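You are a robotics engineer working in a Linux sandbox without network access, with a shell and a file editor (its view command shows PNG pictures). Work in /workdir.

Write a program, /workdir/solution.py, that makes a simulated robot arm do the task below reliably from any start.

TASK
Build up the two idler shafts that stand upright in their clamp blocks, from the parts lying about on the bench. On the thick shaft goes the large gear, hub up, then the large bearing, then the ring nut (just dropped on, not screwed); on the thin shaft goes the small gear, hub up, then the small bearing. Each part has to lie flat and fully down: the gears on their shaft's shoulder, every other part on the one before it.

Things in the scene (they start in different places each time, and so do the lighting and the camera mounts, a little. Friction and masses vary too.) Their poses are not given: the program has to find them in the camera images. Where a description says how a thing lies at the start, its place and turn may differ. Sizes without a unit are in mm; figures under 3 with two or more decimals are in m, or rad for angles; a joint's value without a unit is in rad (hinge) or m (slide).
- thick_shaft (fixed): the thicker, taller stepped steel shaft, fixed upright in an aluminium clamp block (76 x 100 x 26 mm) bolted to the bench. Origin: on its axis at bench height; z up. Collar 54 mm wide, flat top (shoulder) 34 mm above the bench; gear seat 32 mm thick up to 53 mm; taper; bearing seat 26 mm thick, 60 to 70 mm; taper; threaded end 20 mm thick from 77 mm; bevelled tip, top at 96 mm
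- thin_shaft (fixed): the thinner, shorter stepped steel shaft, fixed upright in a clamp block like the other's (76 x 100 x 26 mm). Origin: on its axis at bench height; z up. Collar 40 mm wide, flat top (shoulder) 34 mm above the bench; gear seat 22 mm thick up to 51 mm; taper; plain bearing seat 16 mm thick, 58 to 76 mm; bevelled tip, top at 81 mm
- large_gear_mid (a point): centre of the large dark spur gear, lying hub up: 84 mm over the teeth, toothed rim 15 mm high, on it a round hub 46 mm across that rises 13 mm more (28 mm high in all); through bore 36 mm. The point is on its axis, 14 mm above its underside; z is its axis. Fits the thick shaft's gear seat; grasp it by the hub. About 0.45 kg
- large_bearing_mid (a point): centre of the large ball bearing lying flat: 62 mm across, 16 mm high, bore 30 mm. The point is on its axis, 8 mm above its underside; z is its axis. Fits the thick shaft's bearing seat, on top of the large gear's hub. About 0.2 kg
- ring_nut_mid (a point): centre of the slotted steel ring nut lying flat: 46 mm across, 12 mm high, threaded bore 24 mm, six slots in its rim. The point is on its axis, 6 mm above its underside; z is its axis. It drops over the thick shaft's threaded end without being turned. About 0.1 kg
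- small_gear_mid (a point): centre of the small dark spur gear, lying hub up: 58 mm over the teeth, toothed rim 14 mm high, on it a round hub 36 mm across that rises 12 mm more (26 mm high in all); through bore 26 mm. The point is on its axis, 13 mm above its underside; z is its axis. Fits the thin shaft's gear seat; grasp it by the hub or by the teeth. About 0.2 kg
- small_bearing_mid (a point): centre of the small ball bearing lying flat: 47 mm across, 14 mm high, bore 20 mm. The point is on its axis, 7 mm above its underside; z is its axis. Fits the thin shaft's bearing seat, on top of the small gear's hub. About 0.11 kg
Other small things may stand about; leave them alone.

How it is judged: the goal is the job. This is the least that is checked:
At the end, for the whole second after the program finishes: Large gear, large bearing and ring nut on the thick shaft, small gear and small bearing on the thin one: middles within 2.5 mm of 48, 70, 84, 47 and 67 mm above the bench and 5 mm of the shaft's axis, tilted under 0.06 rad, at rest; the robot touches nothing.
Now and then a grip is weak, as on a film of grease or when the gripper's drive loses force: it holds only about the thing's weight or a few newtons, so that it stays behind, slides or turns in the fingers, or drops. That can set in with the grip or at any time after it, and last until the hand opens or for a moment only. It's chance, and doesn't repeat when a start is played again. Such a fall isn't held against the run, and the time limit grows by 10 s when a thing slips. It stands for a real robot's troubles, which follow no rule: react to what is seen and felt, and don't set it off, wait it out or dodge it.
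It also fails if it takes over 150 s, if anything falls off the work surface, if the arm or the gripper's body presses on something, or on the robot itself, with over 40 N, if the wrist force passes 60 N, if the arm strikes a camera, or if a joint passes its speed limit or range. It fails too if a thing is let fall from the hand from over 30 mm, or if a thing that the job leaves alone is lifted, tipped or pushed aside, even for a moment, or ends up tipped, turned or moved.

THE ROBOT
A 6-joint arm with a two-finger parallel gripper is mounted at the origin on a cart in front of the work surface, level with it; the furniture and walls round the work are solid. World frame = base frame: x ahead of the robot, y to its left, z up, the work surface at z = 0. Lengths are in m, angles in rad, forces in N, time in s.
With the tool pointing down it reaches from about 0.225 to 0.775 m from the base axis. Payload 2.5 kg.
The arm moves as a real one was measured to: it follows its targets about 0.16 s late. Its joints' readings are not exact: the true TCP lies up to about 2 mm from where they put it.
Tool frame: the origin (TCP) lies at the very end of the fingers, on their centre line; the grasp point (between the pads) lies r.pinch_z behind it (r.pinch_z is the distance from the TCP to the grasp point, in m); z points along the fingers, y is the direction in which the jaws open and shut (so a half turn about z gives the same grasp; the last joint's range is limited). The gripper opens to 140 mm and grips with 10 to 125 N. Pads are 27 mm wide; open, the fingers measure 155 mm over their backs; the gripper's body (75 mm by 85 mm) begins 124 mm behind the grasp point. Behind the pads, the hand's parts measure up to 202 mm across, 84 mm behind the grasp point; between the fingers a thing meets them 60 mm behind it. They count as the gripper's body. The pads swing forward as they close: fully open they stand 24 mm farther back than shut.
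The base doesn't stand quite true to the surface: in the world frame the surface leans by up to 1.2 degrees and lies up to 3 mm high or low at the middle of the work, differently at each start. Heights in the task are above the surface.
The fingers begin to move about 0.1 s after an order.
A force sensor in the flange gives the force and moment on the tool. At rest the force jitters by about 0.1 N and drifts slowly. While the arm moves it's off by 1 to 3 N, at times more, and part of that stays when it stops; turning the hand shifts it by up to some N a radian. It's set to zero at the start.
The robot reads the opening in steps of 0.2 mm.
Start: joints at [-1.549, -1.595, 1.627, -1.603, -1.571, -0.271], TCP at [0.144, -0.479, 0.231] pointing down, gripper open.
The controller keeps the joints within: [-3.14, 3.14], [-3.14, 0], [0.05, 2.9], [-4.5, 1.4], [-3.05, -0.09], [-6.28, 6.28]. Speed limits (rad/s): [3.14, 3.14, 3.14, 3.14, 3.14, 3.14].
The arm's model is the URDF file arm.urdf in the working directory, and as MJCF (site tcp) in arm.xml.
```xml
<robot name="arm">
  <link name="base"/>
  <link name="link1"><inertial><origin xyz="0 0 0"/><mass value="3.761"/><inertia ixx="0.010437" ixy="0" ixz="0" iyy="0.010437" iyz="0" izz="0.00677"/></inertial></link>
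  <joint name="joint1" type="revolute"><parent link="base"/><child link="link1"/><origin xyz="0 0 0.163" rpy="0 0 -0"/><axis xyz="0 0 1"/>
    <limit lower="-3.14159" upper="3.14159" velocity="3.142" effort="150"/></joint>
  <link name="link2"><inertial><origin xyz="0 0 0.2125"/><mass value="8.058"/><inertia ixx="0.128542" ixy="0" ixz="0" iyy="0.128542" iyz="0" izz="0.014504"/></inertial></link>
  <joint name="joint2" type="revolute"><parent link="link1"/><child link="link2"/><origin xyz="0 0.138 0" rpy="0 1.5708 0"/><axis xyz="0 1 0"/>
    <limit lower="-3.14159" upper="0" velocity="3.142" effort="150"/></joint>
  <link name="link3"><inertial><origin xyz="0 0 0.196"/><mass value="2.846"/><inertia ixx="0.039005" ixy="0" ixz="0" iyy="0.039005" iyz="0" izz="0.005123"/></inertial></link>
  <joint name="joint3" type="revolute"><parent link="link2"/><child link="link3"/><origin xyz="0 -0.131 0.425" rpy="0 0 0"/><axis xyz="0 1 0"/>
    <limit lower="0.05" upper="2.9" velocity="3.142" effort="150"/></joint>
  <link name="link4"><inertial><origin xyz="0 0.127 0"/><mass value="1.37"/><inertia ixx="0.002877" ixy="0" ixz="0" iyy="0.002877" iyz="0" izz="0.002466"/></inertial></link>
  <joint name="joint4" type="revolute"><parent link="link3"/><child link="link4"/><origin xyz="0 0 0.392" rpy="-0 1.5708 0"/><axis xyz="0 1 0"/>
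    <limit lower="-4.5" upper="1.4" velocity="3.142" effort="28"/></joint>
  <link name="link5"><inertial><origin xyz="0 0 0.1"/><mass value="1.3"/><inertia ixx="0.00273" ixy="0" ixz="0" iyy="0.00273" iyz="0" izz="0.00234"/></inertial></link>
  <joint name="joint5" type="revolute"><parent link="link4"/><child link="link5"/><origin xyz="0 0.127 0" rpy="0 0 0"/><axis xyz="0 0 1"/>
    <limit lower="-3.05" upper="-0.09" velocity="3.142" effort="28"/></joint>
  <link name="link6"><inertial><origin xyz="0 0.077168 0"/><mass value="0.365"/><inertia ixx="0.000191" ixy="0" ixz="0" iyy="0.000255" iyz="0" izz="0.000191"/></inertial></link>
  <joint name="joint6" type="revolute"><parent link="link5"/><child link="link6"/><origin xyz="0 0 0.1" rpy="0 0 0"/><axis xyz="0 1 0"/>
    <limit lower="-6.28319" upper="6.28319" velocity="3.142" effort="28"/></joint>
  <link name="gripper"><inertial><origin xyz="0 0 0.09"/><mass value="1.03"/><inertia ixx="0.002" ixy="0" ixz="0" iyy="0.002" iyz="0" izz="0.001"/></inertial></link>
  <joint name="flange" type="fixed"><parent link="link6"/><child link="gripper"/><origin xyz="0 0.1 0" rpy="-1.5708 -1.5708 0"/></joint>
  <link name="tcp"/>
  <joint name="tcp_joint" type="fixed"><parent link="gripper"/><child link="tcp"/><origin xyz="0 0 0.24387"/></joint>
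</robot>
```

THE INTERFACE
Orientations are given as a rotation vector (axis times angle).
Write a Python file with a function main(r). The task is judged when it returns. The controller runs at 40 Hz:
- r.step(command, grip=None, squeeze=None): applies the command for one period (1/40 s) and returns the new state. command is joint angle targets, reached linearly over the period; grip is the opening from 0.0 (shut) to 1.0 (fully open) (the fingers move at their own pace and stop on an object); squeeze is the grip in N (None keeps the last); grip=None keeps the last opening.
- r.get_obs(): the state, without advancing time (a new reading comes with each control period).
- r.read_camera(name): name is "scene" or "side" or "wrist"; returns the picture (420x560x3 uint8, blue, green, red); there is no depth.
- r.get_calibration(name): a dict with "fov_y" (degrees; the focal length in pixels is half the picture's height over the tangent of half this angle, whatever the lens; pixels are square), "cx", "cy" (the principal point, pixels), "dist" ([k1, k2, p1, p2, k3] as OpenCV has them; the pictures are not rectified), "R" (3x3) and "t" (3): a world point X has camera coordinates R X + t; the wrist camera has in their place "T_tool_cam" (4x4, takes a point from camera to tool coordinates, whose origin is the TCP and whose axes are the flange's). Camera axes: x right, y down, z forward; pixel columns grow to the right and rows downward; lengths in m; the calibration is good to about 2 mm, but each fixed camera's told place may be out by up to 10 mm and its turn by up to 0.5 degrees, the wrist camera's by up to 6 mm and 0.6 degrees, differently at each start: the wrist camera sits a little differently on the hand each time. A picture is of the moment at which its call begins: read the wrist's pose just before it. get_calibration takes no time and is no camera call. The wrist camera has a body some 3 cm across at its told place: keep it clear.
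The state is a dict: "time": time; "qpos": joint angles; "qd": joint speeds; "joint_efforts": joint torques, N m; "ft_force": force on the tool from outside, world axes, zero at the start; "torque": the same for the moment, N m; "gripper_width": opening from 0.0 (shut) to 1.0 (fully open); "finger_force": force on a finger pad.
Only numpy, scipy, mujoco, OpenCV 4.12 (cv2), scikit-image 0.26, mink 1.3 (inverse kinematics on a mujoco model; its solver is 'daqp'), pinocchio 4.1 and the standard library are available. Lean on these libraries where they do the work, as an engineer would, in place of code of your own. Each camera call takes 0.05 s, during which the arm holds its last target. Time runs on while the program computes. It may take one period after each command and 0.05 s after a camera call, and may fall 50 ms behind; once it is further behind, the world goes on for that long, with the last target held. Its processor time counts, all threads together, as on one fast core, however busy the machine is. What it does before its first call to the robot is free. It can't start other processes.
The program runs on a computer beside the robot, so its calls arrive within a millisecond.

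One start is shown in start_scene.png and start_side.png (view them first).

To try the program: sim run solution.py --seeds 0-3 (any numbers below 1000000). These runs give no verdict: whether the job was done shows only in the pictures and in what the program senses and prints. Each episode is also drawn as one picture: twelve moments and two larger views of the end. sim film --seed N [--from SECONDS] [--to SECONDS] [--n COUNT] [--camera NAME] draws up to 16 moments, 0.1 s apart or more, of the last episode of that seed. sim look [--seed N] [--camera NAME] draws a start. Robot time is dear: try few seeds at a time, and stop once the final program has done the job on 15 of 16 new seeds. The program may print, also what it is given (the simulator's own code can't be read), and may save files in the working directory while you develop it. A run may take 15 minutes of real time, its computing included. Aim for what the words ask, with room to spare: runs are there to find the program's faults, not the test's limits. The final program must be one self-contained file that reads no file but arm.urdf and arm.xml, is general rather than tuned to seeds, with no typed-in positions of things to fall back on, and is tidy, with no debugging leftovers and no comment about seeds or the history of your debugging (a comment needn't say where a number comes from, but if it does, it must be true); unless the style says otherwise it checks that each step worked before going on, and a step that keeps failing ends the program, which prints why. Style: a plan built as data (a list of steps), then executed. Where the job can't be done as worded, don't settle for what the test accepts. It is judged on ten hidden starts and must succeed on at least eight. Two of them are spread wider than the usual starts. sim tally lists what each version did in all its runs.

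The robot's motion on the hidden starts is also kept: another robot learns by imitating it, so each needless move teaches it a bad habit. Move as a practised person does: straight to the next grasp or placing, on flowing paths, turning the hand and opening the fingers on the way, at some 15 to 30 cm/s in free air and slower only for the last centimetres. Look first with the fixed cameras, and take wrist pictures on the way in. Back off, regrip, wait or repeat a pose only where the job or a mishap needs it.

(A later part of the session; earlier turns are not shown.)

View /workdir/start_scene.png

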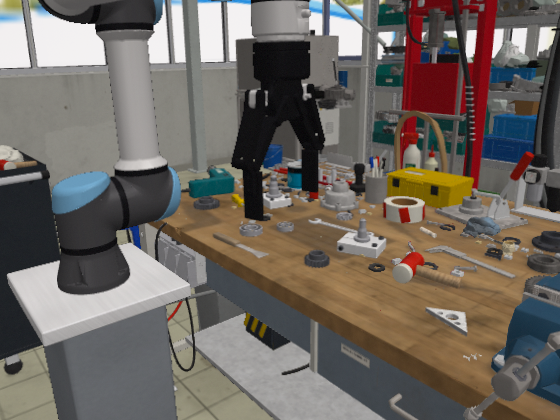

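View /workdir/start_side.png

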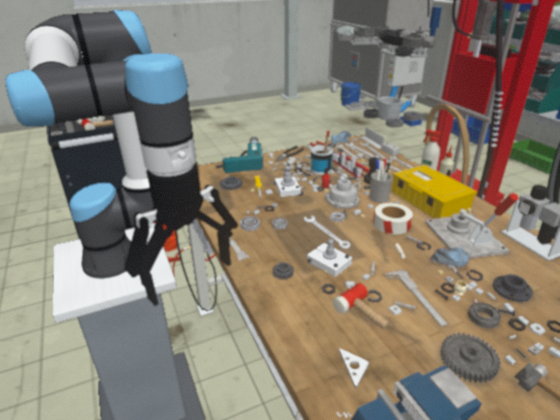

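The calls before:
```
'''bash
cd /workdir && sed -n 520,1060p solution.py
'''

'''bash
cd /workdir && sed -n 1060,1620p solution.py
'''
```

```text

    State: mount shift (3) and turn (3), bench height (1) and slopes (2), the time by which
    pictures lag the joints' readings (1), then for each thing its x, y and lift off the bench.
    """

    MIDDLE = np.array([0.5, 0.0])

    def __init__(self, told_mount):
        self.told_mount = told_mount
        self.state = np.zeros(10 + 3 * len(THINGS))
        self.spread = np.diag(np.r_[[4 * MM] * 3, [0.006] * 3, 4 * MM, 0.013, 0.013, 0.008, [0] * 3 * len(THINGS)] ** 2)
        self.slots = {thing: np.arange(3) + 10 + 3 * i for i, thing in enumerate(THINGS)}
        self.yaws = {}       # one entry for each thing whose place is known
        self.leans = {}      # the axis of a part that doesn't lie flat

    def knows(self, thing):
        return thing in self.yaws

    def forget(self, thing):
        self.yaws.pop(thing, None)
        self.leans.pop(thing, None)

    def mount(self):
        return pose(self.told_mount[:3, 3] + self.state[:3], turn(self.state[3:6]) @ self.told_mount[:3, :3])

    def tool_in(self, picture):
        return picture.read - self.state[9] * picture.drift

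    def height(self, xy):
        return self.state[6] + (xy - self.MIDDLE) @ self.state[7:9]

    def normal(self):
        normal = np.r_[-self.state[7:9], 1.0]
        return normal / np.linalg.norm(normal)

    def pose(self, xy, lift=0.0, yaw=0.0):
        return pose(np.r_[xy, self.height(xy)] + lift * self.normal(), upright(self.normal(), yaw))

    def xy(self, thing):
        return self.state[self.slots[thing][:2]]

    def pose_of(self, thing):
        T = self.pose(self.xy(thing), self.state[self.slots[thing][2]], self.yaws[thing])
        if thing in self.leans:
            T[:3, :3] = upright(self.leans[thing])
        return T

    def seat_of(self, part):
        return self.pose(self.xy(part.shaft), part.seat)

    def lift_of(self, T):
        return T[2, 3] - self.height(T[:2, 3])

    def enter(self, thing, T, flat=True):
        """Starts to track a thing that was found at T, flat on the bench or otherwise."""
        slots = self.slots[thing]
        self.forget(thing)
        self.state[slots] = *T[:2, 3], 0.0 if flat else self.lift_of(T)
        self.spread[slots], self.spread[:, slots] = 0, 0
        self.spread[slots, slots] = np.array([0.02, 0.02, 0.0 if flat else 0.01]) ** 2
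        self.yaws[thing] = np.arctan2(T[1, 0], T[0, 0])
        if not flat:
            self.leans[thing] = T[:3, 2]

    def update(self, predict, measured, noise, slots):
        """Merges one measurement; returns False if it is too far from what was expected."""
        expected = predict()
        H = np.zeros((len(expected), len(self.state)))
        for i in slots:
            self.state[i] += 1e-6
            H[:, i] = (predict() - expected) / 1e-6
            self.state[i] -= 1e-6
        surprise = measured - expected
        weight = np.linalg.inv(H @ self.spread @ H.T + np.diag(np.square(noise)))
        if surprise @ weight @ surprise > 60:
            return False
        gain = self.spread @ H.T @ weight
        self.state += gain @ surprise
        self.spread -= gain @ H @ self.spread
        self.spread = (self.spread + self.spread.T) / 2
        return True

    def see_fingertips(self, lens, corners, pixels):
        def summary(places):
            return np.r_[places[:, 0], places[:, 1].mean()]

        self.update(lambda: summary(lens.project(apply(np.linalg.inv(self.mount()), corners))),
                    summary(np.array(pixels)), [0.3, 0.3, 0.3], range(6))

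    def see(self, thing, T, picture):
        """Merges a match T that was made in a wrist picture."""
        def sight(eye, where):
            x, y, z = apply(np.linalg.inv(eye) @ where, centre_of(thing))
            return np.array([x / z, y / z, np.log(z)])

        self.yaws[thing] = np.arctan2(T[1, 0], T[0, 0])
        if thing in self.leans:
            self.leans[thing] = T[:3, 2]
        aside = np.linalg.norm(T[:2, 3] - picture.tool[:2, 3])
        across = np.hypot(0.0008, (0.1 * MM + 0.002 * aside) / (picture.camera[2, 3] - T[2, 3]))
        merged = self.update(lambda: sight(self.tool_in(picture) @ self.mount(), self.pose_of(thing)),
                             sight(picture.camera, T), [across, across, 0.018], [*range(10), *self.slots[thing]])
        lift = self.slots[thing][2:]
        if thing in self.leans and self.state[lift] < 7 * MM and angle_between(self.leans[thing], UP) < 0.14:
            del self.leans[thing]        # it lies flat on the bench after all
            self.update(lambda: self.state[lift], 0.0, [0.3 * MM], lift)
        return merged


class Guesses:
    """What the fixed cameras suggest: places, each with a score for every thing it might be."""

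    SAME_PLACE = 0.04

    def __init__(self, bench):
        self.bench = bench
        self.places = []

    def add(self, camera, thing, xy, score):
        if score < 0.5:
            return
        near = [place for place in self.places if np.linalg.norm(place["xy"] - xy) < self.SAME_PLACE]
        place = min(near, key=lambda place: np.linalg.norm(place["xy"] - xy), default=None)
        if place is None:
            place = {"xy": xy, "best": score, "scores": {}}
            self.places.append(place)
        if score > place["best"]:
            place.update(xy=xy, best=score)
        place["scores"][thing, camera] = max(score, place["scores"].get((thing, camera), 0))

    def drop(self, xy):
        self.places = [place for place in self.places if np.linalg.norm(place["xy"] - xy) > self.SAME_PLACE]

    def assign(self, things):
        """The likeliest place of each thing, no two at the same: {thing: (xy, best score)}."""
        if not things or not self.places:
            return {}
        scores = np.array([[[place["scores"].get((thing, camera), 0) for camera in FIXED_CAMERAS]
                            for place in self.places] for thing in things])
        worth = (np.maximum(scores - 0.5, 0) ** 1.5).sum(-1)
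        return {things[i]: (self.places[j]["xy"], scores[i, j].max())
                for i, j in zip(*linear_sum_assignment(worth, maximize=True)) if scores[i, j].max() > 0.6}


class Eyes:
    """Reads the cameras. The work on a picture is queued, to be done bit by bit as the arm moves."""

    def __init__(self, r, arm):
        self.r, self.arm = r, arm
        self.calibrations = {name: r.get_calibration(name) for name in BLUR}
        self.lenses = {name: Lens(self.calibrations[name], BLUR[name]) for name in BLUR}
        self.bench = Bench(np.asarray(self.calibrations["wrist"]["T_tool_cam"]))
        self.guesses = Guesses(self.bench)
        self.guessed = {}
        self.watched = list(THINGS)     # things that lie free, with nothing on them
        self.seated = {}                # the parts that are in place, and their poses
        self.clutter = np.full(GRID.shape[:2], 0.35, np.float32)     # 0 is bare bench, 1 is something on it
        self.queue = deque()

    def work(self):
        while self.queue and next(self.queue[0], "done") == "done":
            self.queue.popleft()

    def finish(self):
        while self.queue:
            self.work()

    def watch(self, thing):
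        if thing not in self.watched:
            self.watched.append(thing)

    def ignore(self, thing):
        if thing in self.watched:
            self.watched.remove(thing)

    def missing(self):
        return [thing for thing in self.watched if not self.bench.knows(thing)]

    def reassign(self):
        self.guessed = self.guesses.assign(self.missing())

    def rule_out(self, xy):
        self.guesses.drop(xy)
        self.reassign()

    def where(self, thing):
        """The best idea of a thing's x and y, or None."""
        return self.bench.xy(thing) if self.bench.knows(thing) else self.guessed.get(thing, (None,))[0]

    def in_doubt(self):
        return [thing for thing in self.missing() if self.guessed.get(thing, (None, 0))[1] < 0.8]

    def glance(self, things):
        """Looks for things with the fixed cameras."""
        for name in FIXED_CAMERAS:
            told = self.calibrations[name]
            image, _ = self.arm.photograph(name)
            self.queue.append(self.guess(name, image, np.linalg.inv(pose(told["t"], told["R"])), things))

    def guess(self, name, image, camera, things):
        picture = Picture(image, self.lenses[name], camera)
        finder = Finder(picture, self.bench)
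        for thing in things:
            for T in finder.propose(thing, 3):
                yield
                T = best_yaw(picture, thing, T) if isinstance(thing, Shaft) else T
                found = match(picture, thing, T, [SLIDE], rough=True)
                if not self.taken(found.pose[:2, 3]):
                    self.guesses.add(name, thing, found.pose[:2, 3], found.score)
            yield
        self.reassign()

    def wrist_picture(self):
        image, state = self.arm.photograph("wrist")
        read, soon = (self.arm.tool_pose(state["qpos"] + time * state["qd"]) for time in (0.0, 0.001))
        picture = WristPicture(image, self.lenses["wrist"], read, (soon - read) / 0.001,
                               state["gripper_width"] * JAW_SPAN, self.bench)
        picture.backdrop = [(shaft, self.bench.pose_of(shaft)) for shaft in STACKS if self.bench.knows(shaft)]
        picture.backdrop += self.seated.items()
        return picture

    def calibrate(self):
        picture = self.wrist_picture()
        self.bench.see_fingertips(picture.lens, *zip(*(find_fingertip(picture, side) for side in (1, -1))))

    def study(self, picture, first=None):
        """Deals with one thing in a wrist picture at once and queues the others."""
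        finder = Finder(picture, self.bench)
        if first in self.watched:
            for _ in self.observe(first, finder):
                pass
        self.map_clutter(finder)
        self.queue.append(self.observe_all([thing for thing in self.watched if thing is not first], finder))

    def observe_all(self, things, finder):
        for thing in things:
            yield
            if thing in self.watched:
                yield from self.observe(thing, finder)

    def observe(self, thing, finder):
        picture, bench = finder.picture, self.bench
        if bench.knows(thing) and self.track(thing, picture):
            return
        for T in finder.propose(thing, 2):
            yield
            kind, found = self.identify(picture, thing, T)
            if kind in self.missing() and abs(bench.lift_of(found.pose)) < 0.025 and not self.taken(found.pose[:2, 3]):
                self.register(kind, found.pose, picture)
            if bench.knows(thing):
                return

    def taken(self, xy):
        return any(self.bench.knows(thing) and np.linalg.norm(self.bench.xy(thing) - xy) < 0.04 for thing in THINGS)

    def track(self, thing, picture):
        """Refines a known thing's place. False if a near view shows that a part is no longer there."""
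        bench = self.bench
        T = picture.camera @ np.linalg.inv(bench.tool_in(picture) @ bench.mount()) @ bench.pose_of(thing)
        if isinstance(thing, Shaft):
            found = match(picture, thing, T, rough=True, least_share=0.4)
            if found.score > SURE_OF_SHAFT:
                bench.see(thing, found.pose, picture)
            return True
        found = match(picture, thing, T, [SLIDE, RISE] + [TILT] * (thing in bench.leans), True, 0.65)
        if found.score > SURE:
            gone = not bench.see(thing, found.pose, picture)
        else:
            gone = OUT_OF_SIGHT < found.score < 0.4
        if not gone or np.linalg.norm(picture.tool[:2, 3] - T[:2, 3]) > 0.16:
            return True
        self.guesses.add(FIXED_CAMERAS[0], thing, T[:2, 3], SURE)
        bench.forget(thing)
        self.reassign()
        return False

    def identify(self, picture, thing, T):
        """Matches a thing near T; tells what it is, or None. A shaft may turn out to be the other one."""
        if isinstance(thing, Part):
            found = match(picture, thing, T, rough=True, least_share=0.7)
            return thing if found.score > SURE else None, found
        kinds = [shaft for shaft in STACKS if not self.bench.knows(shaft)]
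        share = 0.6 if len(kinds) > 1 else 0.42
        found = match(picture, thing, best_yaw(picture, thing, T), [SLIDE], True, share)
        if found.score < 0.5 or not kinds:
            return None, found
        T = best_yaw(picture, thing, found.pose)
        ranked = sorted(((shaft, match(picture, shaft, T, rough=True, least_share=share)) for shaft in kinds),
                        key=lambda entry: -entry[1].score)
        kind, found = ranked[0]
        clear = all(0.5 < rival.score < found.score - 0.025 for _, rival in ranked[1:])
        return kind if clear and found.score > SURE_OF_SHAFT else None, found

    def register(self, thing, T, picture, flat=True):
        self.bench.enter(thing, T, flat)
        if self.bench.see(thing, T, picture):
            self.rule_out(self.bench.xy(thing))
        else:
            self.bench.forget(thing)

    def take_up(self, part, T, picture):
        """Starts to track a part that has been found again at T."""
        self.watch(part)
        self.register(part, T, picture, flat=False)
        self.map_clutter(Finder(picture, self.bench))

    def map_clutter(self, finder):
        """Marks where the bench shows something other than wood and the known parts."""
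        picture = finder.picture.copy()
        for part in PARTS:
            if part in self.watched and self.bench.knows(part):
                picture.hide_cylinder(self.bench.pose_of(part), part.radius + 3 * MM, part.height)
                self.clutter[np.linalg.norm(GRID - self.bench.xy(part), axis=-1) < part.radius + 4 * MM] = 0
        values, seen = picture.top_view(finder.on_plane(GRID, 5 * MM))
        if seen.any():
            bright, hue = values[..., 0], values[..., 1] / np.maximum(values[..., 0], 0.05)
            contrast = cv2.morphologyEx(np.ascontiguousarray(bright), cv2.MORPH_GRADIENT, np.ones((2, 2)))
            strange = (np.abs(hue - WOOD[1]) > 0.33) | (bright > 1.4) | (contrast > 0.22)
            seen = cv2.erode(seen.astype(np.uint8), np.ones((2, 2))) > 0
            self.clutter[seen] += 0.7 * (strange[seen] - self.clutter[seen])

    def mark_clutter(self, points):
        """Marks places where the fingers have met something."""
        for point in points:
            self.clutter[np.linalg.norm(GRID - point[:2], axis=-1) < 0.01] = 10

    def find_on_seat(self, picture, part, least_score):
        """The pose of a part if it is seen to lie fully down on its seat, otherwise None."""
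        picture, seat = picture.copy(), self.bench.seat_of(part)
        picture.hide_cylinder(seat @ pose(UP * part.height), part.bore - MM, part.shaft.top - part.seat - part.height)
        down = match(picture, part, seat, [SLIDE], least_share=0.35)
        if down.score < least_score or np.linalg.norm(down.pose[:2, 3] - seat[:2, 3]) > 5 * MM:
            return None
        free = match(picture, part, down.pose, [SLIDE, RISE, TILT], least_share=0.35)
        raised = free.pose[2, 3] - seat[2, 3] > 9 * MM or angle_between(free.pose[:3, 2], seat[:3, 2]) > 0.12
        return None if raised and free.score > down.score + 0.015 else down.pose

    def search(self, picture, part):
        """The best match of a fallen part, which may lean or lie on something."""
        best = Match(np.eye(4), OUT_OF_SIGHT)
        for lift, leans in ((0.0, [UP]), (0.03, [UP]), (0.015, LEANS), (0.065, [UP] + LEANS)):
            for T, axis in itertools.product(Finder(picture, self.bench, lift).propose(part, 2), leans):
                found = match(picture, part, T @ pose(np.zeros(3), upright(axis)), rough=True)
                for _ in range(2 * (found.score > 0.3)):
                    found = match(picture, part, found.pose, [SLIDE, RISE, TILT])
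                if found.score > best.score and -0.012 < self.bench.lift_of(found.pose) < 0.11:
                    best = found
            if best.score > 0.85:
                break
        return best

    def search_on_edge(self, picture, part):
        """The best match of a fallen ring that stands on its edge where the bench was bare before.

        Its rim may glint in any way, so only its outline, grey against the wood, is matched.
        """
        ring = replace(part, layers=tuple((*layer[:4], 1.0) for layer in part.layers))
        picture = picture.copy()
        hue = picture.values[..., 1] / np.maximum(picture.values[..., 0], 0.05)
        picture.values = np.dstack([np.ones_like(hue), np.clip(1.7 * hue - 0.1, -0.06, WOOD[1])])
        picture.backdrop = []
        fresh = self.clutter < 0.3
        best = Match(np.eye(4), OUT_OF_SIGHT)
        for left in (0, 160, 320):      # its outline changes much across the picture, so in three strips
            strip = picture.copy()
            strip.usable[:, :left] = strip.usable[:, left + 240:] = 0
            finder = Finder(strip, self.bench, area=fresh)
            for yaw in np.arange(12) * np.pi / 6:
                stance = pose(UP * part.radius, turn(UP * yaw) @ turn([np.pi / 2, 0, 0])) @ pose(-UP * part.height / 2)
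                for T in finder.propose(ring, 1, stance):
                    for _ in range(2):
                        T, score = match(picture, ring, T, [ON_EDGE], least_share=0.8)
                    under = np.linalg.norm(GRID - apply(T, UP * part.height / 2)[:2], axis=-1) < 0.012
                    if score > best.score and fresh[under].sum() > 0.7 * under.sum():
                        best = Match(T, score)
        return best


# ------------------------------------------------------------------ the arm

PERIOD = 1 / 40
FLIP = np.diag([1.0, -1.0, -1.0])
TRAVEL_SPEED, CLIMB_SPEED = 0.27, 0.2
TURN_SPEED, TILT_SPEED, JOINT_SPEED = 1.4, 0.6, 2.0
SQUEEZE = 24.0               # N: ample to carry, yet a part that is pushed on slides before the wrist is strained
HEIGHT = np.array([0, 0, 1, 0, 0, 0.0])


def hand_pose(hand):
    """A hand vector is the TCP's x, y, z, the yaw, and the x and y of the axis up the hand."""
    axis = np.r_[hand[4:], np.sqrt(1 - hand[4:] @ hand[4:])]
    return pose(hand[:3], upright(axis, hand[3]) @ FLIP)


def hand_vector(T, near_yaw):
    axis = -T[:3, 2]
    x, y, _ = upright(axis).T @ T[:3, 0]
    yaw = near_yaw + (np.arctan2(y, x) - near_yaw + np.pi) % (2 * np.pi) - np.pi
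    return np.r_[T[:3, 3], yaw, axis[:2]]


@dataclass
class Stroke:
    """A smooth change of the hand vector. Strokes overlap in time and add up to a flowing path."""

    change: np.ndarray
    start: float
    duration: float

    RAMP = 0.4

    @classmethod
    def time_for(cls, distance, speed):
        ramp_distance = speed * cls.RAMP
        if distance > ramp_distance:
            return distance / speed + cls.RAMP
        return max(2 * cls.RAMP * np.sqrt(distance / ramp_distance), 0.2)

    @property
    def end(self):
        return self.start + self.duration

    def at(self, time):
        ramp = min(self.RAMP, self.duration / 2)

        def run_up(t):
            t = max(t, 0.0)
            return t - ramp / 2 if t > ramp else (t - ramp / np.pi * np.sin(np.pi * t / ramp)) / 2

        t, span = min(time - self.start, self.duration), self.duration - ramp
        return self.change * (run_up(t) - run_up(t - span)) / span


class Arm:
    def __init__(self, r, model):
        self.r, self.state = r, r.get_obs()
        self.solver, self.probe = mink.Configuration(model), mink.Configuration(model)
        self.task = mink.FrameTask("tcp", "site", position_cost=1.0, orientation_cost=0.3)
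        self.solver.update(self.state["qpos"])
        self.origin = hand_vector(self.tool_pose(self.state["qpos"]), 0.0)
        self.strokes = []
        self.clock = 0.0         # the strokes' time; it runs slow if a joint would turn too fast
        self.tick_length = PERIOD
        self.sent = (0.0, self.solver.q.copy())
        self.opening = JAW_SPAN
        self.forces = deque([self.state["ft_force"]], maxlen=10)
        self.tare()

    def tool_pose(self, joints=None):
        self.probe.update(self.state["qpos"] if joints is None else joints)
        return self.probe.get_transform_frame_to_world("tcp", "site").as_matrix()

    def actual(self):
        return hand_vector(self.tool_pose(), self.origin[3])

    def width(self):
        return self.state["gripper_width"] * JAW_SPAN

    def tare(self):
        self.zero = np.median(self.forces, axis=0)

    def force(self):
        return self.state["ft_force"] - self.zero

    def target(self, delay=0.0):
        return self.origin + sum(stroke.at(self.clock + delay) for stroke in self.strokes)

    def goal(self):
        return self.origin + sum(stroke.change for stroke in self.strokes)

    def time_left(self, sideways=False):
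        ends = [stroke.end for stroke in self.strokes if not sideways or (stroke.change * (1 - HEIGHT)).any()]
        return max(ends, default=self.clock) - self.clock

    def add(self, change, duration, delay=0.0):
        self.strokes.append(Stroke(change, self.clock + delay, duration))

    def stroke_to(self, height, speed):
        change = height - self.goal()[2]
        return Stroke(HEIGHT * change, self.clock, Stroke.time_for(abs(change), speed))

    def climb_to(self, height, speed=CLIMB_SPEED):
        if abs(height - self.goal()[2]) > 0.2 * MM:
            self.strokes.append(self.stroke_to(height, speed))

    def steer_to(self, hand, clear_height=-np.inf):
        """Heads for hand's place and turn, keeping the height; sets off once at clear_height."""
        start = self.goal()
        change = (hand - start) * (1 - HEIGHT)
        distance, angle, tilt = np.linalg.norm(change[:2]), abs(change[3]), np.linalg.norm(change[4:])
        if distance < 0.2 * MM and angle + tilt < 0.003:
            return
        delay = 0.0
        while delay < self.time_left() and self.target(delay + 0.08)[2] < clear_height:
            delay += PERIOD
        duration = max(Stroke.time_for(distance, TRAVEL_SPEED), Stroke.time_for(angle, TURN_SPEED),
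                       Stroke.time_for(tilt, TILT_SPEED), self.time_left(sideways=True) - delay)
        self.add(change, duration, delay)
        nearest = nearest_on_segment(np.zeros(2), start[:2], hand[:2])
        short = min(0.33, np.linalg.norm(start[:2]), np.linalg.norm(hand[:2])) - np.linalg.norm(nearest)
        if short > 0.01:     # bow out round the base
            bow = np.r_[nearest / np.linalg.norm(nearest) * short, np.zeros(4)]
            self.add(bow, duration / 2, delay)
            self.add(-bow, duration / 2, delay + duration / 2)

    def halt(self):
        """Stops where the arm really is, as is needed on touching something."""
        self.origin, self.strokes = self.actual(), []

    def stop(self):
        """Drops all strokes. A hand on its way down stops at once; otherwise it runs out smoothly."""
        here, pace = self.target(), self.target(PERIOD) - self.target()
        self.origin, self.strokes = here - 4 * pace, []
        self.add(8 * pace * (1 - HEIGHT), 16 * PERIOD, -8 * PERIOD)     # the second half of a stroke
        if pace[2] > 0:
            self.add(8 * pace * HEIGHT, 16 * PERIOD, -8 * PERIOD)
        else:
            self.origin[2] = max(here[2], self.actual()[2] + 2 * MM)

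    def step(self, lead=0.0):
        self.clock += self.tick_length
        self.task.set_target(mink.SE3.from_matrix(hand_pose(self.target(lead))))
        for _ in range(2):
            self.solver.integrate_inplace(mink.solve_ik(self.solver, [self.task], 1.0, "daqp", damping=1e-6), 1.0)
        (then, before), self.sent = self.sent, (self.clock + lead, self.solver.q.copy())
        joint_speed = np.abs(self.solver.q - before).max() / (self.clock + lead - then)
        self.tick_length = PERIOD * JOINT_SPEED / max(joint_speed, JOINT_SPEED)
        self.state = self.r.step(self.solver.q, self.opening / JAW_SPAN, SQUEEZE)
        self.forces.append(self.state["ft_force"])
        self.origin = self.origin + sum(stroke.change for stroke in self.strokes if stroke.end <= self.clock)
        self.strokes = [stroke for stroke in self.strokes if stroke.end > self.clock]

    def photograph(self, camera):
        """The target is held during a picture, so it is sent a little ahead to keep the arm flowing."""
        if self.strokes:
            self.step(lead=self.tick_length)
        state = self.r.get_obs()
        image = self.r.read_camera(camera)
        self.clock += 2 * self.tick_length
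        return image, state
```

```text


# ------------------------------------------------------------------ the job

FINGER_ROOM = 6 * MM         # on each side of a part, before it is gripped and after
PINCH = 16 * MM              # the jaws are told to shut this much narrower than the part
TIP_GAP = 3 * MM             # between the fingertips and what lies under them
OVERHEAD = 18 * MM           # between a carried part and the shafts' tips
SEAT_TOLERANCE = 5 * MM      # no step of a shaft can stop a part this near its seat
TRAVEL_HEIGHT = 0.135
LOOK_HEIGHT = 0.28
THREADING_SPEED, CREEP_SPEED = 0.075, 0.013
TOUCH = 3.5                  # N
ATTEMPTS = 5

# Wrist pictures are taken when this much of the way is left.
PICK_MARKS = (0.62, 0.47, 0.32, 0.15, 0.015)
PLACE_MARKS = (0.45, 0.3, 0.135, 0.04)


class Mishap(Exception):
    """A step went wrong in a way that fetching the part again may cure."""


class Job:
    def __init__(self, r, model):
        self.arm = Arm(r, model)
        self.eyes = Eyes(r, self.arm)
        self.bench = self.eyes.bench
        self.held = None             # the part in the hand
        self.hold = np.eye(4)        # its pose in the tool frame
        self.hold_width = 0.0        # the jaws' opening when that pose was last seen
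        self.homes = {}              # where each part first lay: its x and y, and the hand's yaw there
        self.clear_height = -np.inf  # the hand must rise to this before it moves sideways

    # -- passing time

    def tick(self):
        self.arm.step()
        if self.held:
            loose = self.arm.state["finger_force"] < 0.3 and self.arm.width() < self.hold_width - 3 * MM
            if loose or self.jaws_empty():
                raise Mishap("it slipped out of the fingers")
        self.eyes.work()

    def jaws_empty(self):
        return self.arm.width() < self.arm.opening + 3 * MM

    def wait(self, seconds):
        for _ in range(round(seconds / PERIOD)):
            self.tick()

    def come_to_rest(self):
        while self.arm.strokes:
            self.tick()

    # -- looking

    def look(self, first=None):
        picture = self.eyes.wrist_picture()
        if self.held:
            self.check_hold(picture)
            picture.hide_cylinder(picture.tool @ self.hold, self.held.radius + 2 * MM, self.held.height)
        self.eyes.study(picture, first)

    def check_hold(self, picture):
        """Follows a part that slides or turns in the fingers."""
        part, T = self.held, picture.tool @ self.hold
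        free = match(picture, part, T, [SLIDE, RISE, TILT], True, 0.3)
        sunk, tilted = T[2, 3] - free.pose[2, 3], angle_between(T[:3, 2], free.pose[:3, 2])
        if abs(sunk) > 5 * MM or tilted > 0.1:
            found = match(picture, part, free.pose, [SLIDE, RISE, TILT], False, 0.3)
        else:
            found = match(picture, part, T, [SLIDE], True, 0.3)
        if found.score > LIKELY:
            self.hold = np.linalg.inv(picture.tool) @ found.pose
        self.hold_width = self.arm.width()
        if angle_between(self.hold[:3, 2], -UP) > 0.35:
            raise Mishap("it has turned in the fingers")

    def look_from(self, xy, height):
        """Goes to a place from which to look, by a path above the shafts."""
        arm = self.arm
        arm.climb_to(max(height, TRAVEL_HEIGHT))
        arm.steer_to(np.r_[within_reach(xy), height, arm.goal()[3], 0, 0], TRAVEL_HEIGHT - 0.02)
        self.come_to_rest()

    def vantage_points(self):
        """Places from which the wrist camera covers the bench, the nearest first."""
        left = [np.array(xy) for xy in itertools.product((0.4, 0.62), (-0.25, 0.25))]
        while left:
            left.sort(key=lambda xy: -np.linalg.norm(xy - self.arm.goal()[:2]))
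            yield left.pop()

    def find(self, thing):
        """Makes sure that there is at least a guess of where a thing is."""
        if self.eyes.where(thing) is None:
            self.eyes.finish()
        if self.eyes.where(thing) is None:
            self.eyes.glance([thing])
            self.eyes.finish()
        points = self.vantage_points()
        while self.eyes.where(thing) is None:
            xy = next(points, None)
            if xy is None:
                raise Failure(f"the {thing.name} is nowhere to be seen")
            self.look_from(xy, LOOK_HEIGHT)
            self.look(thing)
            self.eyes.finish()

    def confirm(self, thing):
        """The wrist camera didn't see a thing on the way in: looks from higher up, past the hand."""
        xy, yaw = self.eyes.where(thing), self.arm.goal()[3]
        self.look_from(xy - 0.08 * np.array([np.cos(yaw), np.sin(yaw)]), 0.22)
        self.look(thing)
        self.eyes.finish()
        if not self.bench.knows(thing):
            self.eyes.rule_out(xy)

    # -- moving

    def travel(self, thing, goal, height, marks):
        """Heads for the place above goal(), taking wrist pictures as the marks are passed.

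        Yields in every period: the number of marks left, or None until the wrist camera has seen the thing.
        """
        arm, marks = self.arm, list(marks)
        arm.climb_to(height)
        while True:
            stuck = not (self.bench.knows(thing) or arm.strokes or marks)
            if stuck and self.eyes.where(thing) is not None:
                self.confirm(thing)
            if stuck or self.eyes.where(thing) is None:
                self.find(thing)
                arm.climb_to(height)
                marks = marks or [0.135, 0.03]
            hand = goal()
            arm.steer_to(hand, self.clear_height)
            self.tick()
            if arm.target()[2] >= self.clear_height:
                self.clear_height = -np.inf
            actual = arm.actual()
            left = np.linalg.norm(actual[:2] - hand[:2])
            passed = [mark for mark in marks if left < mark]
            shifted = self.held and abs(arm.width() - self.hold_width) > 2.5 * MM
            if passed and (actual[2] > min(height - 0.03, 0.06) or len(marks) == 1):
                marks = marks[len(passed):]
                if passed[-1] < 0.2 or (self.eyes.missing() and left > passed[-1] - 0.1):
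                    self.look(thing)
            elif shifted:
                self.look()
            yield len(marks) if self.bench.knows(thing) else None

    def may_descend(self, fall, mouth):
        """Whether the hand, starting down now, will be in line by the time it reaches the height mouth."""
        arm = self.arm
        left = arm.time_left(sideways=True)
        return left <= 0 or arm.target(left)[2] + fall.at(arm.clock + left)[2] >= mouth

    def shaft_near(self, xy, distance):
        for shaft in STACKS:
            if self.bench.knows(shaft) and np.linalg.norm(self.bench.xy(shaft) - xy) < distance:
                return shaft
        return None

    def tip_height(self, shaft):
        return self.bench.height(self.eyes.where(shaft)) + shaft.top

    def hand_for(self, T, yaw):
        """The hand vector that brings the held part to the pose T."""
        rotation = upright(T[:3, 2], yaw) @ upright(FLIP @ self.hold[:3, 2]).T @ FLIP
        return hand_vector(pose(T[:3, 3] - rotation @ self.hold[:3, 3], rotation), yaw)

    def choose_yaw(self, part):
        """The turn of the hand that keeps the fingers clear of everything, with the least turning."""
        T = self.bench.pose_of(part)
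        yaws = np.radians(np.arange(-90, 91, 6))
        ahead, across = np.c_[np.cos(yaws), np.sin(yaws)], np.c_[-np.sin(yaws), np.cos(yaws)]
        inner = part.grip / 2 + FINGER_ROOM

        def crowding(points, radius, thickness=PAD_THICKNESS, half_width=PAD_HALF_WIDTH):
            """For each yaw: 0 if a disc is 7 mm clear of the fingers, 1 if it touches, more if it overlaps."""
            offsets = points - T[:2, 3]
            gaps = box_distance(offsets @ ahead.T, np.abs(offsets @ across.T) - inner - thickness / 2,
                                half_width, thickness / 2)
            return np.maximum(1 - (gaps - radius) / (7 * MM), 0)

        cost = 0.4 * np.abs(yaws - self.arm.goal()[3]) + 0.6 * np.abs(yaws)
        cost += 20 * np.maximum(np.abs(across @ T[:2, 2]) - 0.05, 0)      # level jaws on a leaning part
        distance = np.linalg.norm(GRID - T[:2, 3], axis=-1)
        cells = (distance > part.radius + 2 * MM) & (distance < inner + 0.04)
        cost += (0.02 if part.ledge else 0.1) * self.eyes.clutter[cells] @ np.minimum(crowding(GRID[cells], 0), 1) ** 2
        for other in PARTS:
            if other is not part and self.bench.knows(other):
                cost += 5 * crowding(self.bench.xy(other), other.radius)
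        shaft = self.shaft_near(T[:2, 3], 0.15)
        if shaft and not self.shaft_near(T[:2, 3], 0.02):
            block = apply(self.bench.pose_of(shaft), BLOCK_POINTS)
            if T[2, 3] + part.ledge < block[0, 2] - 5 * MM:
                cost += 10 * crowding(block[:, :2], 0, 0.011).max(0)
            gear = STACKS[shaft][0]
            cost += 10 * crowding(self.bench.xy(shaft), gear.radius if gear in self.eyes.seated else 0.027, 0.016)
            cost += 5 * crowding(self.bench.xy(shaft), 0.02, 0.05, 0.02)  # the links above the pads
        return yaws[cost.argmin()]

    def creep_down(self, fall, free_height, lowest):
        """Follows the stroke fall, then creeps on. True on touching something, False at the height lowest."""
        arm = self.arm
        arm.strokes.append(fall)
        while (height := arm.actual()[2]) > lowest:
            if height > free_height:
                arm.tare()
            elif arm.force()[2] > TOUCH or np.linalg.norm(arm.force()[:2]) > 2 * TOUCH:
                arm.halt()
                return True
            if arm.clock > fall.end - 0.15:
                arm.origin[2] -= CREEP_SPEED * PERIOD
            self.tick()
        arm.halt()
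        return False

    def ease_down(self, height):
        """Presses lightly and yields sideways, so that the shaft guides the part. False if it sticks."""
        arm = self.arm
        heights = deque(maxlen=50)
        while arm.actual()[2] > height:
            heights.append(arm.actual()[2])
            if len(heights) == heights.maxlen and heights[0] - heights[-1] < 0.4 * MM:
                return False
            sideways, pressing = arm.force()[:2], arm.force()[2]
            push = np.linalg.norm(sideways)
            arm.origin[:2] += sideways / (push + 1e-9) * np.clip(push - 1.5 - 0.3 * abs(pressing), 0, 8) * MM * PERIOD
            arm.origin[2] += (-CREEP_SPEED if pressing < 2 else (pressing - 9) * 0.4 * MM) * PERIOD
            self.tick()
        return True

    def grip(self, part):
        arm = self.arm
        arm.opening = part.grip - PINCH
        self.tick()
        self.look(part)              # the nearest view, in the moment before the fingers start to move
        widths = deque(maxlen=3)
        for count in range(40):
            self.tick()
            widths.append(arm.width())
            if count >= 4 and np.ptp(widths) < 0.3 * MM:
                break
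        if not self.bench.knows(part):
            raise Mishap("it isn't where it was seen")
        if not -7 * MM < arm.width() - part.grip < 3 * MM:
            raise Mishap(f"the fingers closed to {arm.width() / MM:.0f} mm")
        if arm.state["finger_force"] < SQUEEZE / 3:
            raise Mishap("the grip is weak")
        T = self.bench.pose_of(part)
        self.held, self.hold_width = part, arm.width()
        self.hold = np.linalg.inv(arm.tool_pose()) @ T
        self.hold[1, 3] = 0.0        # the jaws centre it
        self.homes.setdefault(part, (T[:2, 3], arm.goal()[3]))
        self.eyes.ignore(part)
        self.bench.forget(part)
        shaft = self.shaft_near(T[:2, 3], part.radius + 0.035)
        self.clear_height = arm.goal()[2] + (self.tip_height(shaft) + 8 * MM - T[2, 3] if shaft else 0.025)

    def let_go(self, part):
        arm = self.arm
        self.held = None
        arm.opening = part.grip + 2 * FINGER_ROOM
        if doubtful := self.eyes.in_doubt():
            self.eyes.glance(doubtful)
        for _ in range(40):
            self.tick()
            if arm.width() > part.grip + 2 * MM:
                return
        raise Failure("the fingers don't open")

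    # -- the steps

    def pick(self, part):
        arm, bench = self.arm, self.bench
        arm.opening = part.grip + 2 * FINGER_ROOM
        self.find(part)
        yaw = self.choose_yaw(part) if bench.knows(part) else 0.0

        def goal():
            T = bench.pose_of(part) if bench.knows(part) else bench.pose(self.eyes.where(part))
            return np.r_[apply(T, UP * (part.ledge + TIP_GAP - pad_retreat(part.grip))), yaw, T[:2, 2]]

        nearby = np.linalg.norm(goal()[:2] - arm.goal()[:2]) < 0.03 and not self.shaft_near(goal()[:2], 0.11)
        way = self.travel(part, goal, max(arm.goal()[2], goal()[2] + 0.05, 0 if nearby else TRAVEL_HEIGHT), PICK_MARKS)
        chosen_at = None
        for marks_left in way:
            if marks_left is None:
                continue
            if marks_left != chosen_at:
                yaw, chosen_at = self.choose_yaw(part), marks_left
                arm.steer_to(goal(), self.clear_height)
            hand, slow_part = goal(), 15 * MM
            fall = arm.stroke_to(hand[2] + slow_part, CLIMB_SPEED)
            shaft = self.shaft_near(hand[:2], part.radius + 0.045)
            if marks_left <= 2 and self.may_descend(fall, self.tip_height(shaft) if shaft else hand[2] + 0.025):
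                arm.strokes.append(fall)
                arm.add(-HEIGHT * slow_part, 0.7, max(fall.duration - 0.4, 0))
                break
        while arm.strokes or arm.actual()[2] > arm.goal()[2] + 1.2 * MM:
            if next(way) is None or np.linalg.norm(goal()[:2] - hand[:2]) > 0.012:
                raise Mishap("it isn't where it was seen")
            arm.climb_to(goal()[2])
            above = arm.actual()[2] - goal()[2]
            if above > 0.04:
                arm.tare()
            elif arm.force()[2] > 2 * TOUCH:
                arm.halt()
                if above > 4 * MM:
                    self.eyes.mark_clutter(apply(arm.tool_pose(), np.outer((1, -1), (0, arm.width() / 2, 0))))
                    raise Mishap("the fingers came down on something")
                arm.climb_to(arm.goal()[2] + 2 * MM)
                self.come_to_rest()
                break
        self.grip(part)

    def place(self, part):
        arm, bench, shaft = self.arm, self.bench, part.shaft
        yaw = arm.goal()[3]

        def goal(level=(part.seat + shaft.top) / 2):
            return self.hand_for(bench.pose(self.eyes.where(shaft), level), yaw)

        self.find(shaft)
        thick = self.eyes.where(THICK)
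        passes_thick = thick is None or np.linalg.norm(nearest_on_segment(thick, arm.goal()[:2], goal()[:2]) - thick) < 0.12
        height = max(goal((THICK if passes_thick else shaft).top + OVERHEAD)[2], self.clear_height + 5 * MM)
        for marks_left in self.travel(shaft, goal, height, PLACE_MARKS):
            if marks_left != 0:
                continue
            arm.steer_to(goal(), self.clear_height)
            fall = arm.stroke_to(goal(part.seat)[2] + 3.5 * MM, THREADING_SPEED)
            if self.may_descend(fall, goal(shaft.top)[2] + 9 * MM):
                break
        self.eyes.ignore(shaft)
        seat = goal(part.seat)[2]
        touched = self.creep_down(fall, goal(shaft.top)[2] + 4 * MM, seat - SEAT_TOLERANCE)
        while touched and arm.actual()[2] > seat + SEAT_TOLERANCE:
            touched = (self.ease_down(seat + SEAT_TOLERANCE) and
                       self.creep_down(arm.stroke_to(arm.goal()[2], CREEP_SPEED), np.inf, seat - SEAT_TOLERANCE))
        if not touched:              # it may yet be down, having slid in the fingers
            too_high = arm.actual()[2] > seat + part.height - part.ledge - TIP_GAP
            if too_high or self.eyes.find_on_seat(self.eyes.wrist_picture(), part, SURE) is None:
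                raise Mishap("it doesn't come to rest on its seat")
        self.let_go(part)
        self.clear_height = self.tip_height(shaft) + 8 * MM
        arm.climb_to(TRAVEL_HEIGHT)

    def check(self, part):
        """Sees, as the hand rises, that the part has stayed on its seat."""
        while self.arm.strokes and self.arm.target(0.1)[2] < self.clear_height:
            self.tick()
        picture = self.eyes.wrist_picture()
        T = self.eyes.find_on_seat(picture, part, LIKELY)
        if T is None:
            raise Mishap("it isn't seen on its seat")
        self.eyes.seated[part] = T
        self.eyes.study(picture)

    # -- after a mishap

    def put_back(self, part):
        """Sets the held part down where it first lay, so that it can be gripped afresh."""
        arm, (xy, yaw) = self.arm, self.homes[part]
        hand = self.hand_for(self.bench.pose(xy), yaw)
        if np.linalg.norm(hand[:2] - arm.goal()[:2]) > 0.025:
            height = hand[2] + THICK.top + OVERHEAD + 0.01
            arm.climb_to(height, THREADING_SPEED * 2)
            arm.steer_to(hand, height - 0.01)
        else:
            arm.climb_to(max(arm.goal()[2], hand[2] + 0.025))
            arm.steer_to(hand)
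        self.come_to_rest()
        self.creep_down(arm.stroke_to(hand[2] + 0.012, CLIMB_SPEED), hand[2] + 0.02, hand[2] - 6 * MM)
        self.let_go(part)

    def stop_and_empty_hand(self, part):
        """Stops, and opens the fingers without letting the part fall."""
        arm = self.arm
        self.held = None
        arm.stop()
        self.wait(0.1)
        if arm.opening < part.grip and not self.jaws_empty() and part not in self.eyes.watched:
            self.held, self.hold_width = part, arm.width()
            try:
                self.put_back(part)
            except Mishap:
                self.stop_and_empty_hand(part)
        arm.opening = part.grip + 2 * FINGER_ROOM
        self.wait(0.15)

    def search_tour(self, part):
        """Moves to ever farther places from which to look for a part, and yields at each."""
        here = self.arm.goal()[:2]
        self.arm.climb_to(max(self.arm.goal()[2], TRAVEL_HEIGHT if self.shaft_near(here, 0.11) else 0.08))
        self.come_to_rest()
        yield
        self.look_from(here, LOOK_HEIGHT)
        yield
        self.eyes.glance([part])
        self.eyes.finish()
        guessed = [xy for xy, _ in self.eyes.guesses.assign([part]).values()]
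        for xy in itertools.chain(guessed, self.vantage_points()):
            self.look_from(xy, LOOK_HEIGHT)
            yield

    def lay_down(self, part, T):
        """Tips over a ring that stands on its edge, with the shut fingers, towards the freer side."""
        arm = self.arm
        centre = apply(T, UP * part.height / 2)

        def clutter(side):
            return self.eyes.clutter[np.linalg.norm(GRID - (centre + 0.035 * side)[:2], axis=-1) < 0.035].sum()

        side = min((T[:3, 2], -T[:3, 2]), key=clutter)
        yaw = np.arctan(-side[0] / (side[1] + 1e-9))
        arm.opening = 0.0
        hand = np.r_[centre - side * (part.height / 2 + PAD_THICKNESS + 0.012) + UP * part.radius * 0.6, yaw, 0, 0]
        arm.climb_to(TRAVEL_HEIGHT)
        arm.steer_to(hand, TRAVEL_HEIGHT - 0.02)
        self.come_to_rest()
        if not self.creep_down(arm.stroke_to(hand[2], THREADING_SPEED * 1.5), hand[2] + 0.03, hand[2] + 2 * MM):
            arm.add(np.r_[side[:2] * (0.014 + 1.3 * part.height), np.zeros(4)], 1.0)
            while arm.strokes and np.linalg.norm(arm.force()) < 3 * TOUCH:
                self.tick()
            arm.halt()
        arm.climb_to(TRAVEL_HEIGHT)
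        self.wait(0.5)
        arm.opening = part.grip + 2 * FINGER_ROOM
        self.come_to_rest()

    def seen_on_seat(self, picture, part):
        """Whether a part that slipped has dropped into place; a hint of that is checked from near by."""
        if not self.bench.knows(part.shaft):
            return False
        T = self.eyes.find_on_seat(picture, part, SURE_ON_SEAT)
        above = np.r_[self.bench.xy(part.shaft), TRAVEL_HEIGHT]
        if T is not None and np.linalg.norm(picture.tool[:3, 3] - above) > 0.07:
            self.look_from(above[:2], TRAVEL_HEIGHT)
            T = self.eyes.find_on_seat(self.eyes.wrist_picture(), part, SURE_ON_SEAT)
        if T is not None:
            self.eyes.ignore(part.shaft)
            self.eyes.seated[part] = T
        return T is not None

    def recover(self, part):
        """Finds a part again after a mishap. Returns True if it has ended up on its seat."""
        eyes = self.eyes
        eyes.queue.clear()
        self.stop_and_empty_hand(part)
        self.clear_height = -np.inf
        eyes.ignore(part)
        self.bench.forget(part)
        if part is STACKS[part.shaft][0]:
            eyes.watch(part.shaft)
        for _ in self.search_tour(part):
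            before = np.full(3, np.inf)
            for _ in range(10):
                picture = eyes.wrist_picture()
                if self.seen_on_seat(picture, part):
                    return True
                found = eyes.search(picture, part)
                standing = found.score < SURE and not part.ledge
                if standing:
                    found = eyes.search_on_edge(picture, part)
                if found.score < (SURE_ON_EDGE if standing else SURE):
                    break
                middle = apply(found.pose, UP * part.height / 2)
                at_rest, before = np.linalg.norm((middle - before)[:2]) < 2 * MM, middle
                if at_rest and standing:
                    self.lay_down(part, found.pose)
                elif at_rest:
                    eyes.take_up(part, found.pose, picture)
                    return False
                self.wait(0.1)
        raise Failure(f"the {part.name} can't be found lying so that it can be picked up")


# ------------------------------------------------------------------ the plan

Step = namedtuple("Step", "action part")


def make_plan(start, where):
    """The steps of the job, with the two stacks interleaved for the least travel."""
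    def orders():
        for turns in itertools.combinations(range(len(PARTS)), len(STACKS[THIN])):
            stacks = {shaft: iter(parts) for shaft, parts in STACKS.items()}
            yield [next(stacks[THIN if i in turns else THICK]) for i in range(len(PARTS))]

    def cost(order):
        """The length of the way; a thing not seen yet costs less the later it is needed."""
        stops = [start] + [where(thing) for part in order for thing in (part, part.shaft)]
        return sum(1 + 1 / i if a is None or b is None else np.linalg.norm(a - b)
                   for i, (a, b) in enumerate(itertools.pairwise(stops), 1))

    return [Step(action, part) for part in min(orders(), key=cost) for action in ("pick", "place", "check")]


def execute(job, plan):
    mishaps = dict.fromkeys(PARTS, 0)
    index = 0
    while index < len(plan):
        action, part = plan[index]
        try:
            getattr(job, action)(part)
            index += 1
        except Mishap as mishap:
            print(f"{job.arm.state['time']:.1f} s, {action} {part.name}: {mishap}")
            mishaps[part] += 1
            if mishaps[part] == ATTEMPTS:
                job.stop_and_empty_hand(part)
                raise Failure(f"the {part.name} failed {ATTEMPTS} times; the last time {mishap}") from mishap
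            seated = job.recover(part)
            index = plan.index(Step("check", part)) + 1 if seated else plan.index(Step("pick", part))
    job.come_to_rest()


def main(r):
    folder = os.path.dirname(os.path.abspath(__file__))
    job = Job(r, mujoco.MjModel.from_xml_path(os.path.join(folder, "arm.xml")))
    try:
        job.eyes.calibrate()
        job.eyes.glance(THINGS)
        job.eyes.finish()
        execute(job, make_plan(job.arm.goal()[:2], job.eyes.where))
        print("Both shafts are built up.")
    except Failure as failure:
        print(f"Stopped: {failure}.")
```

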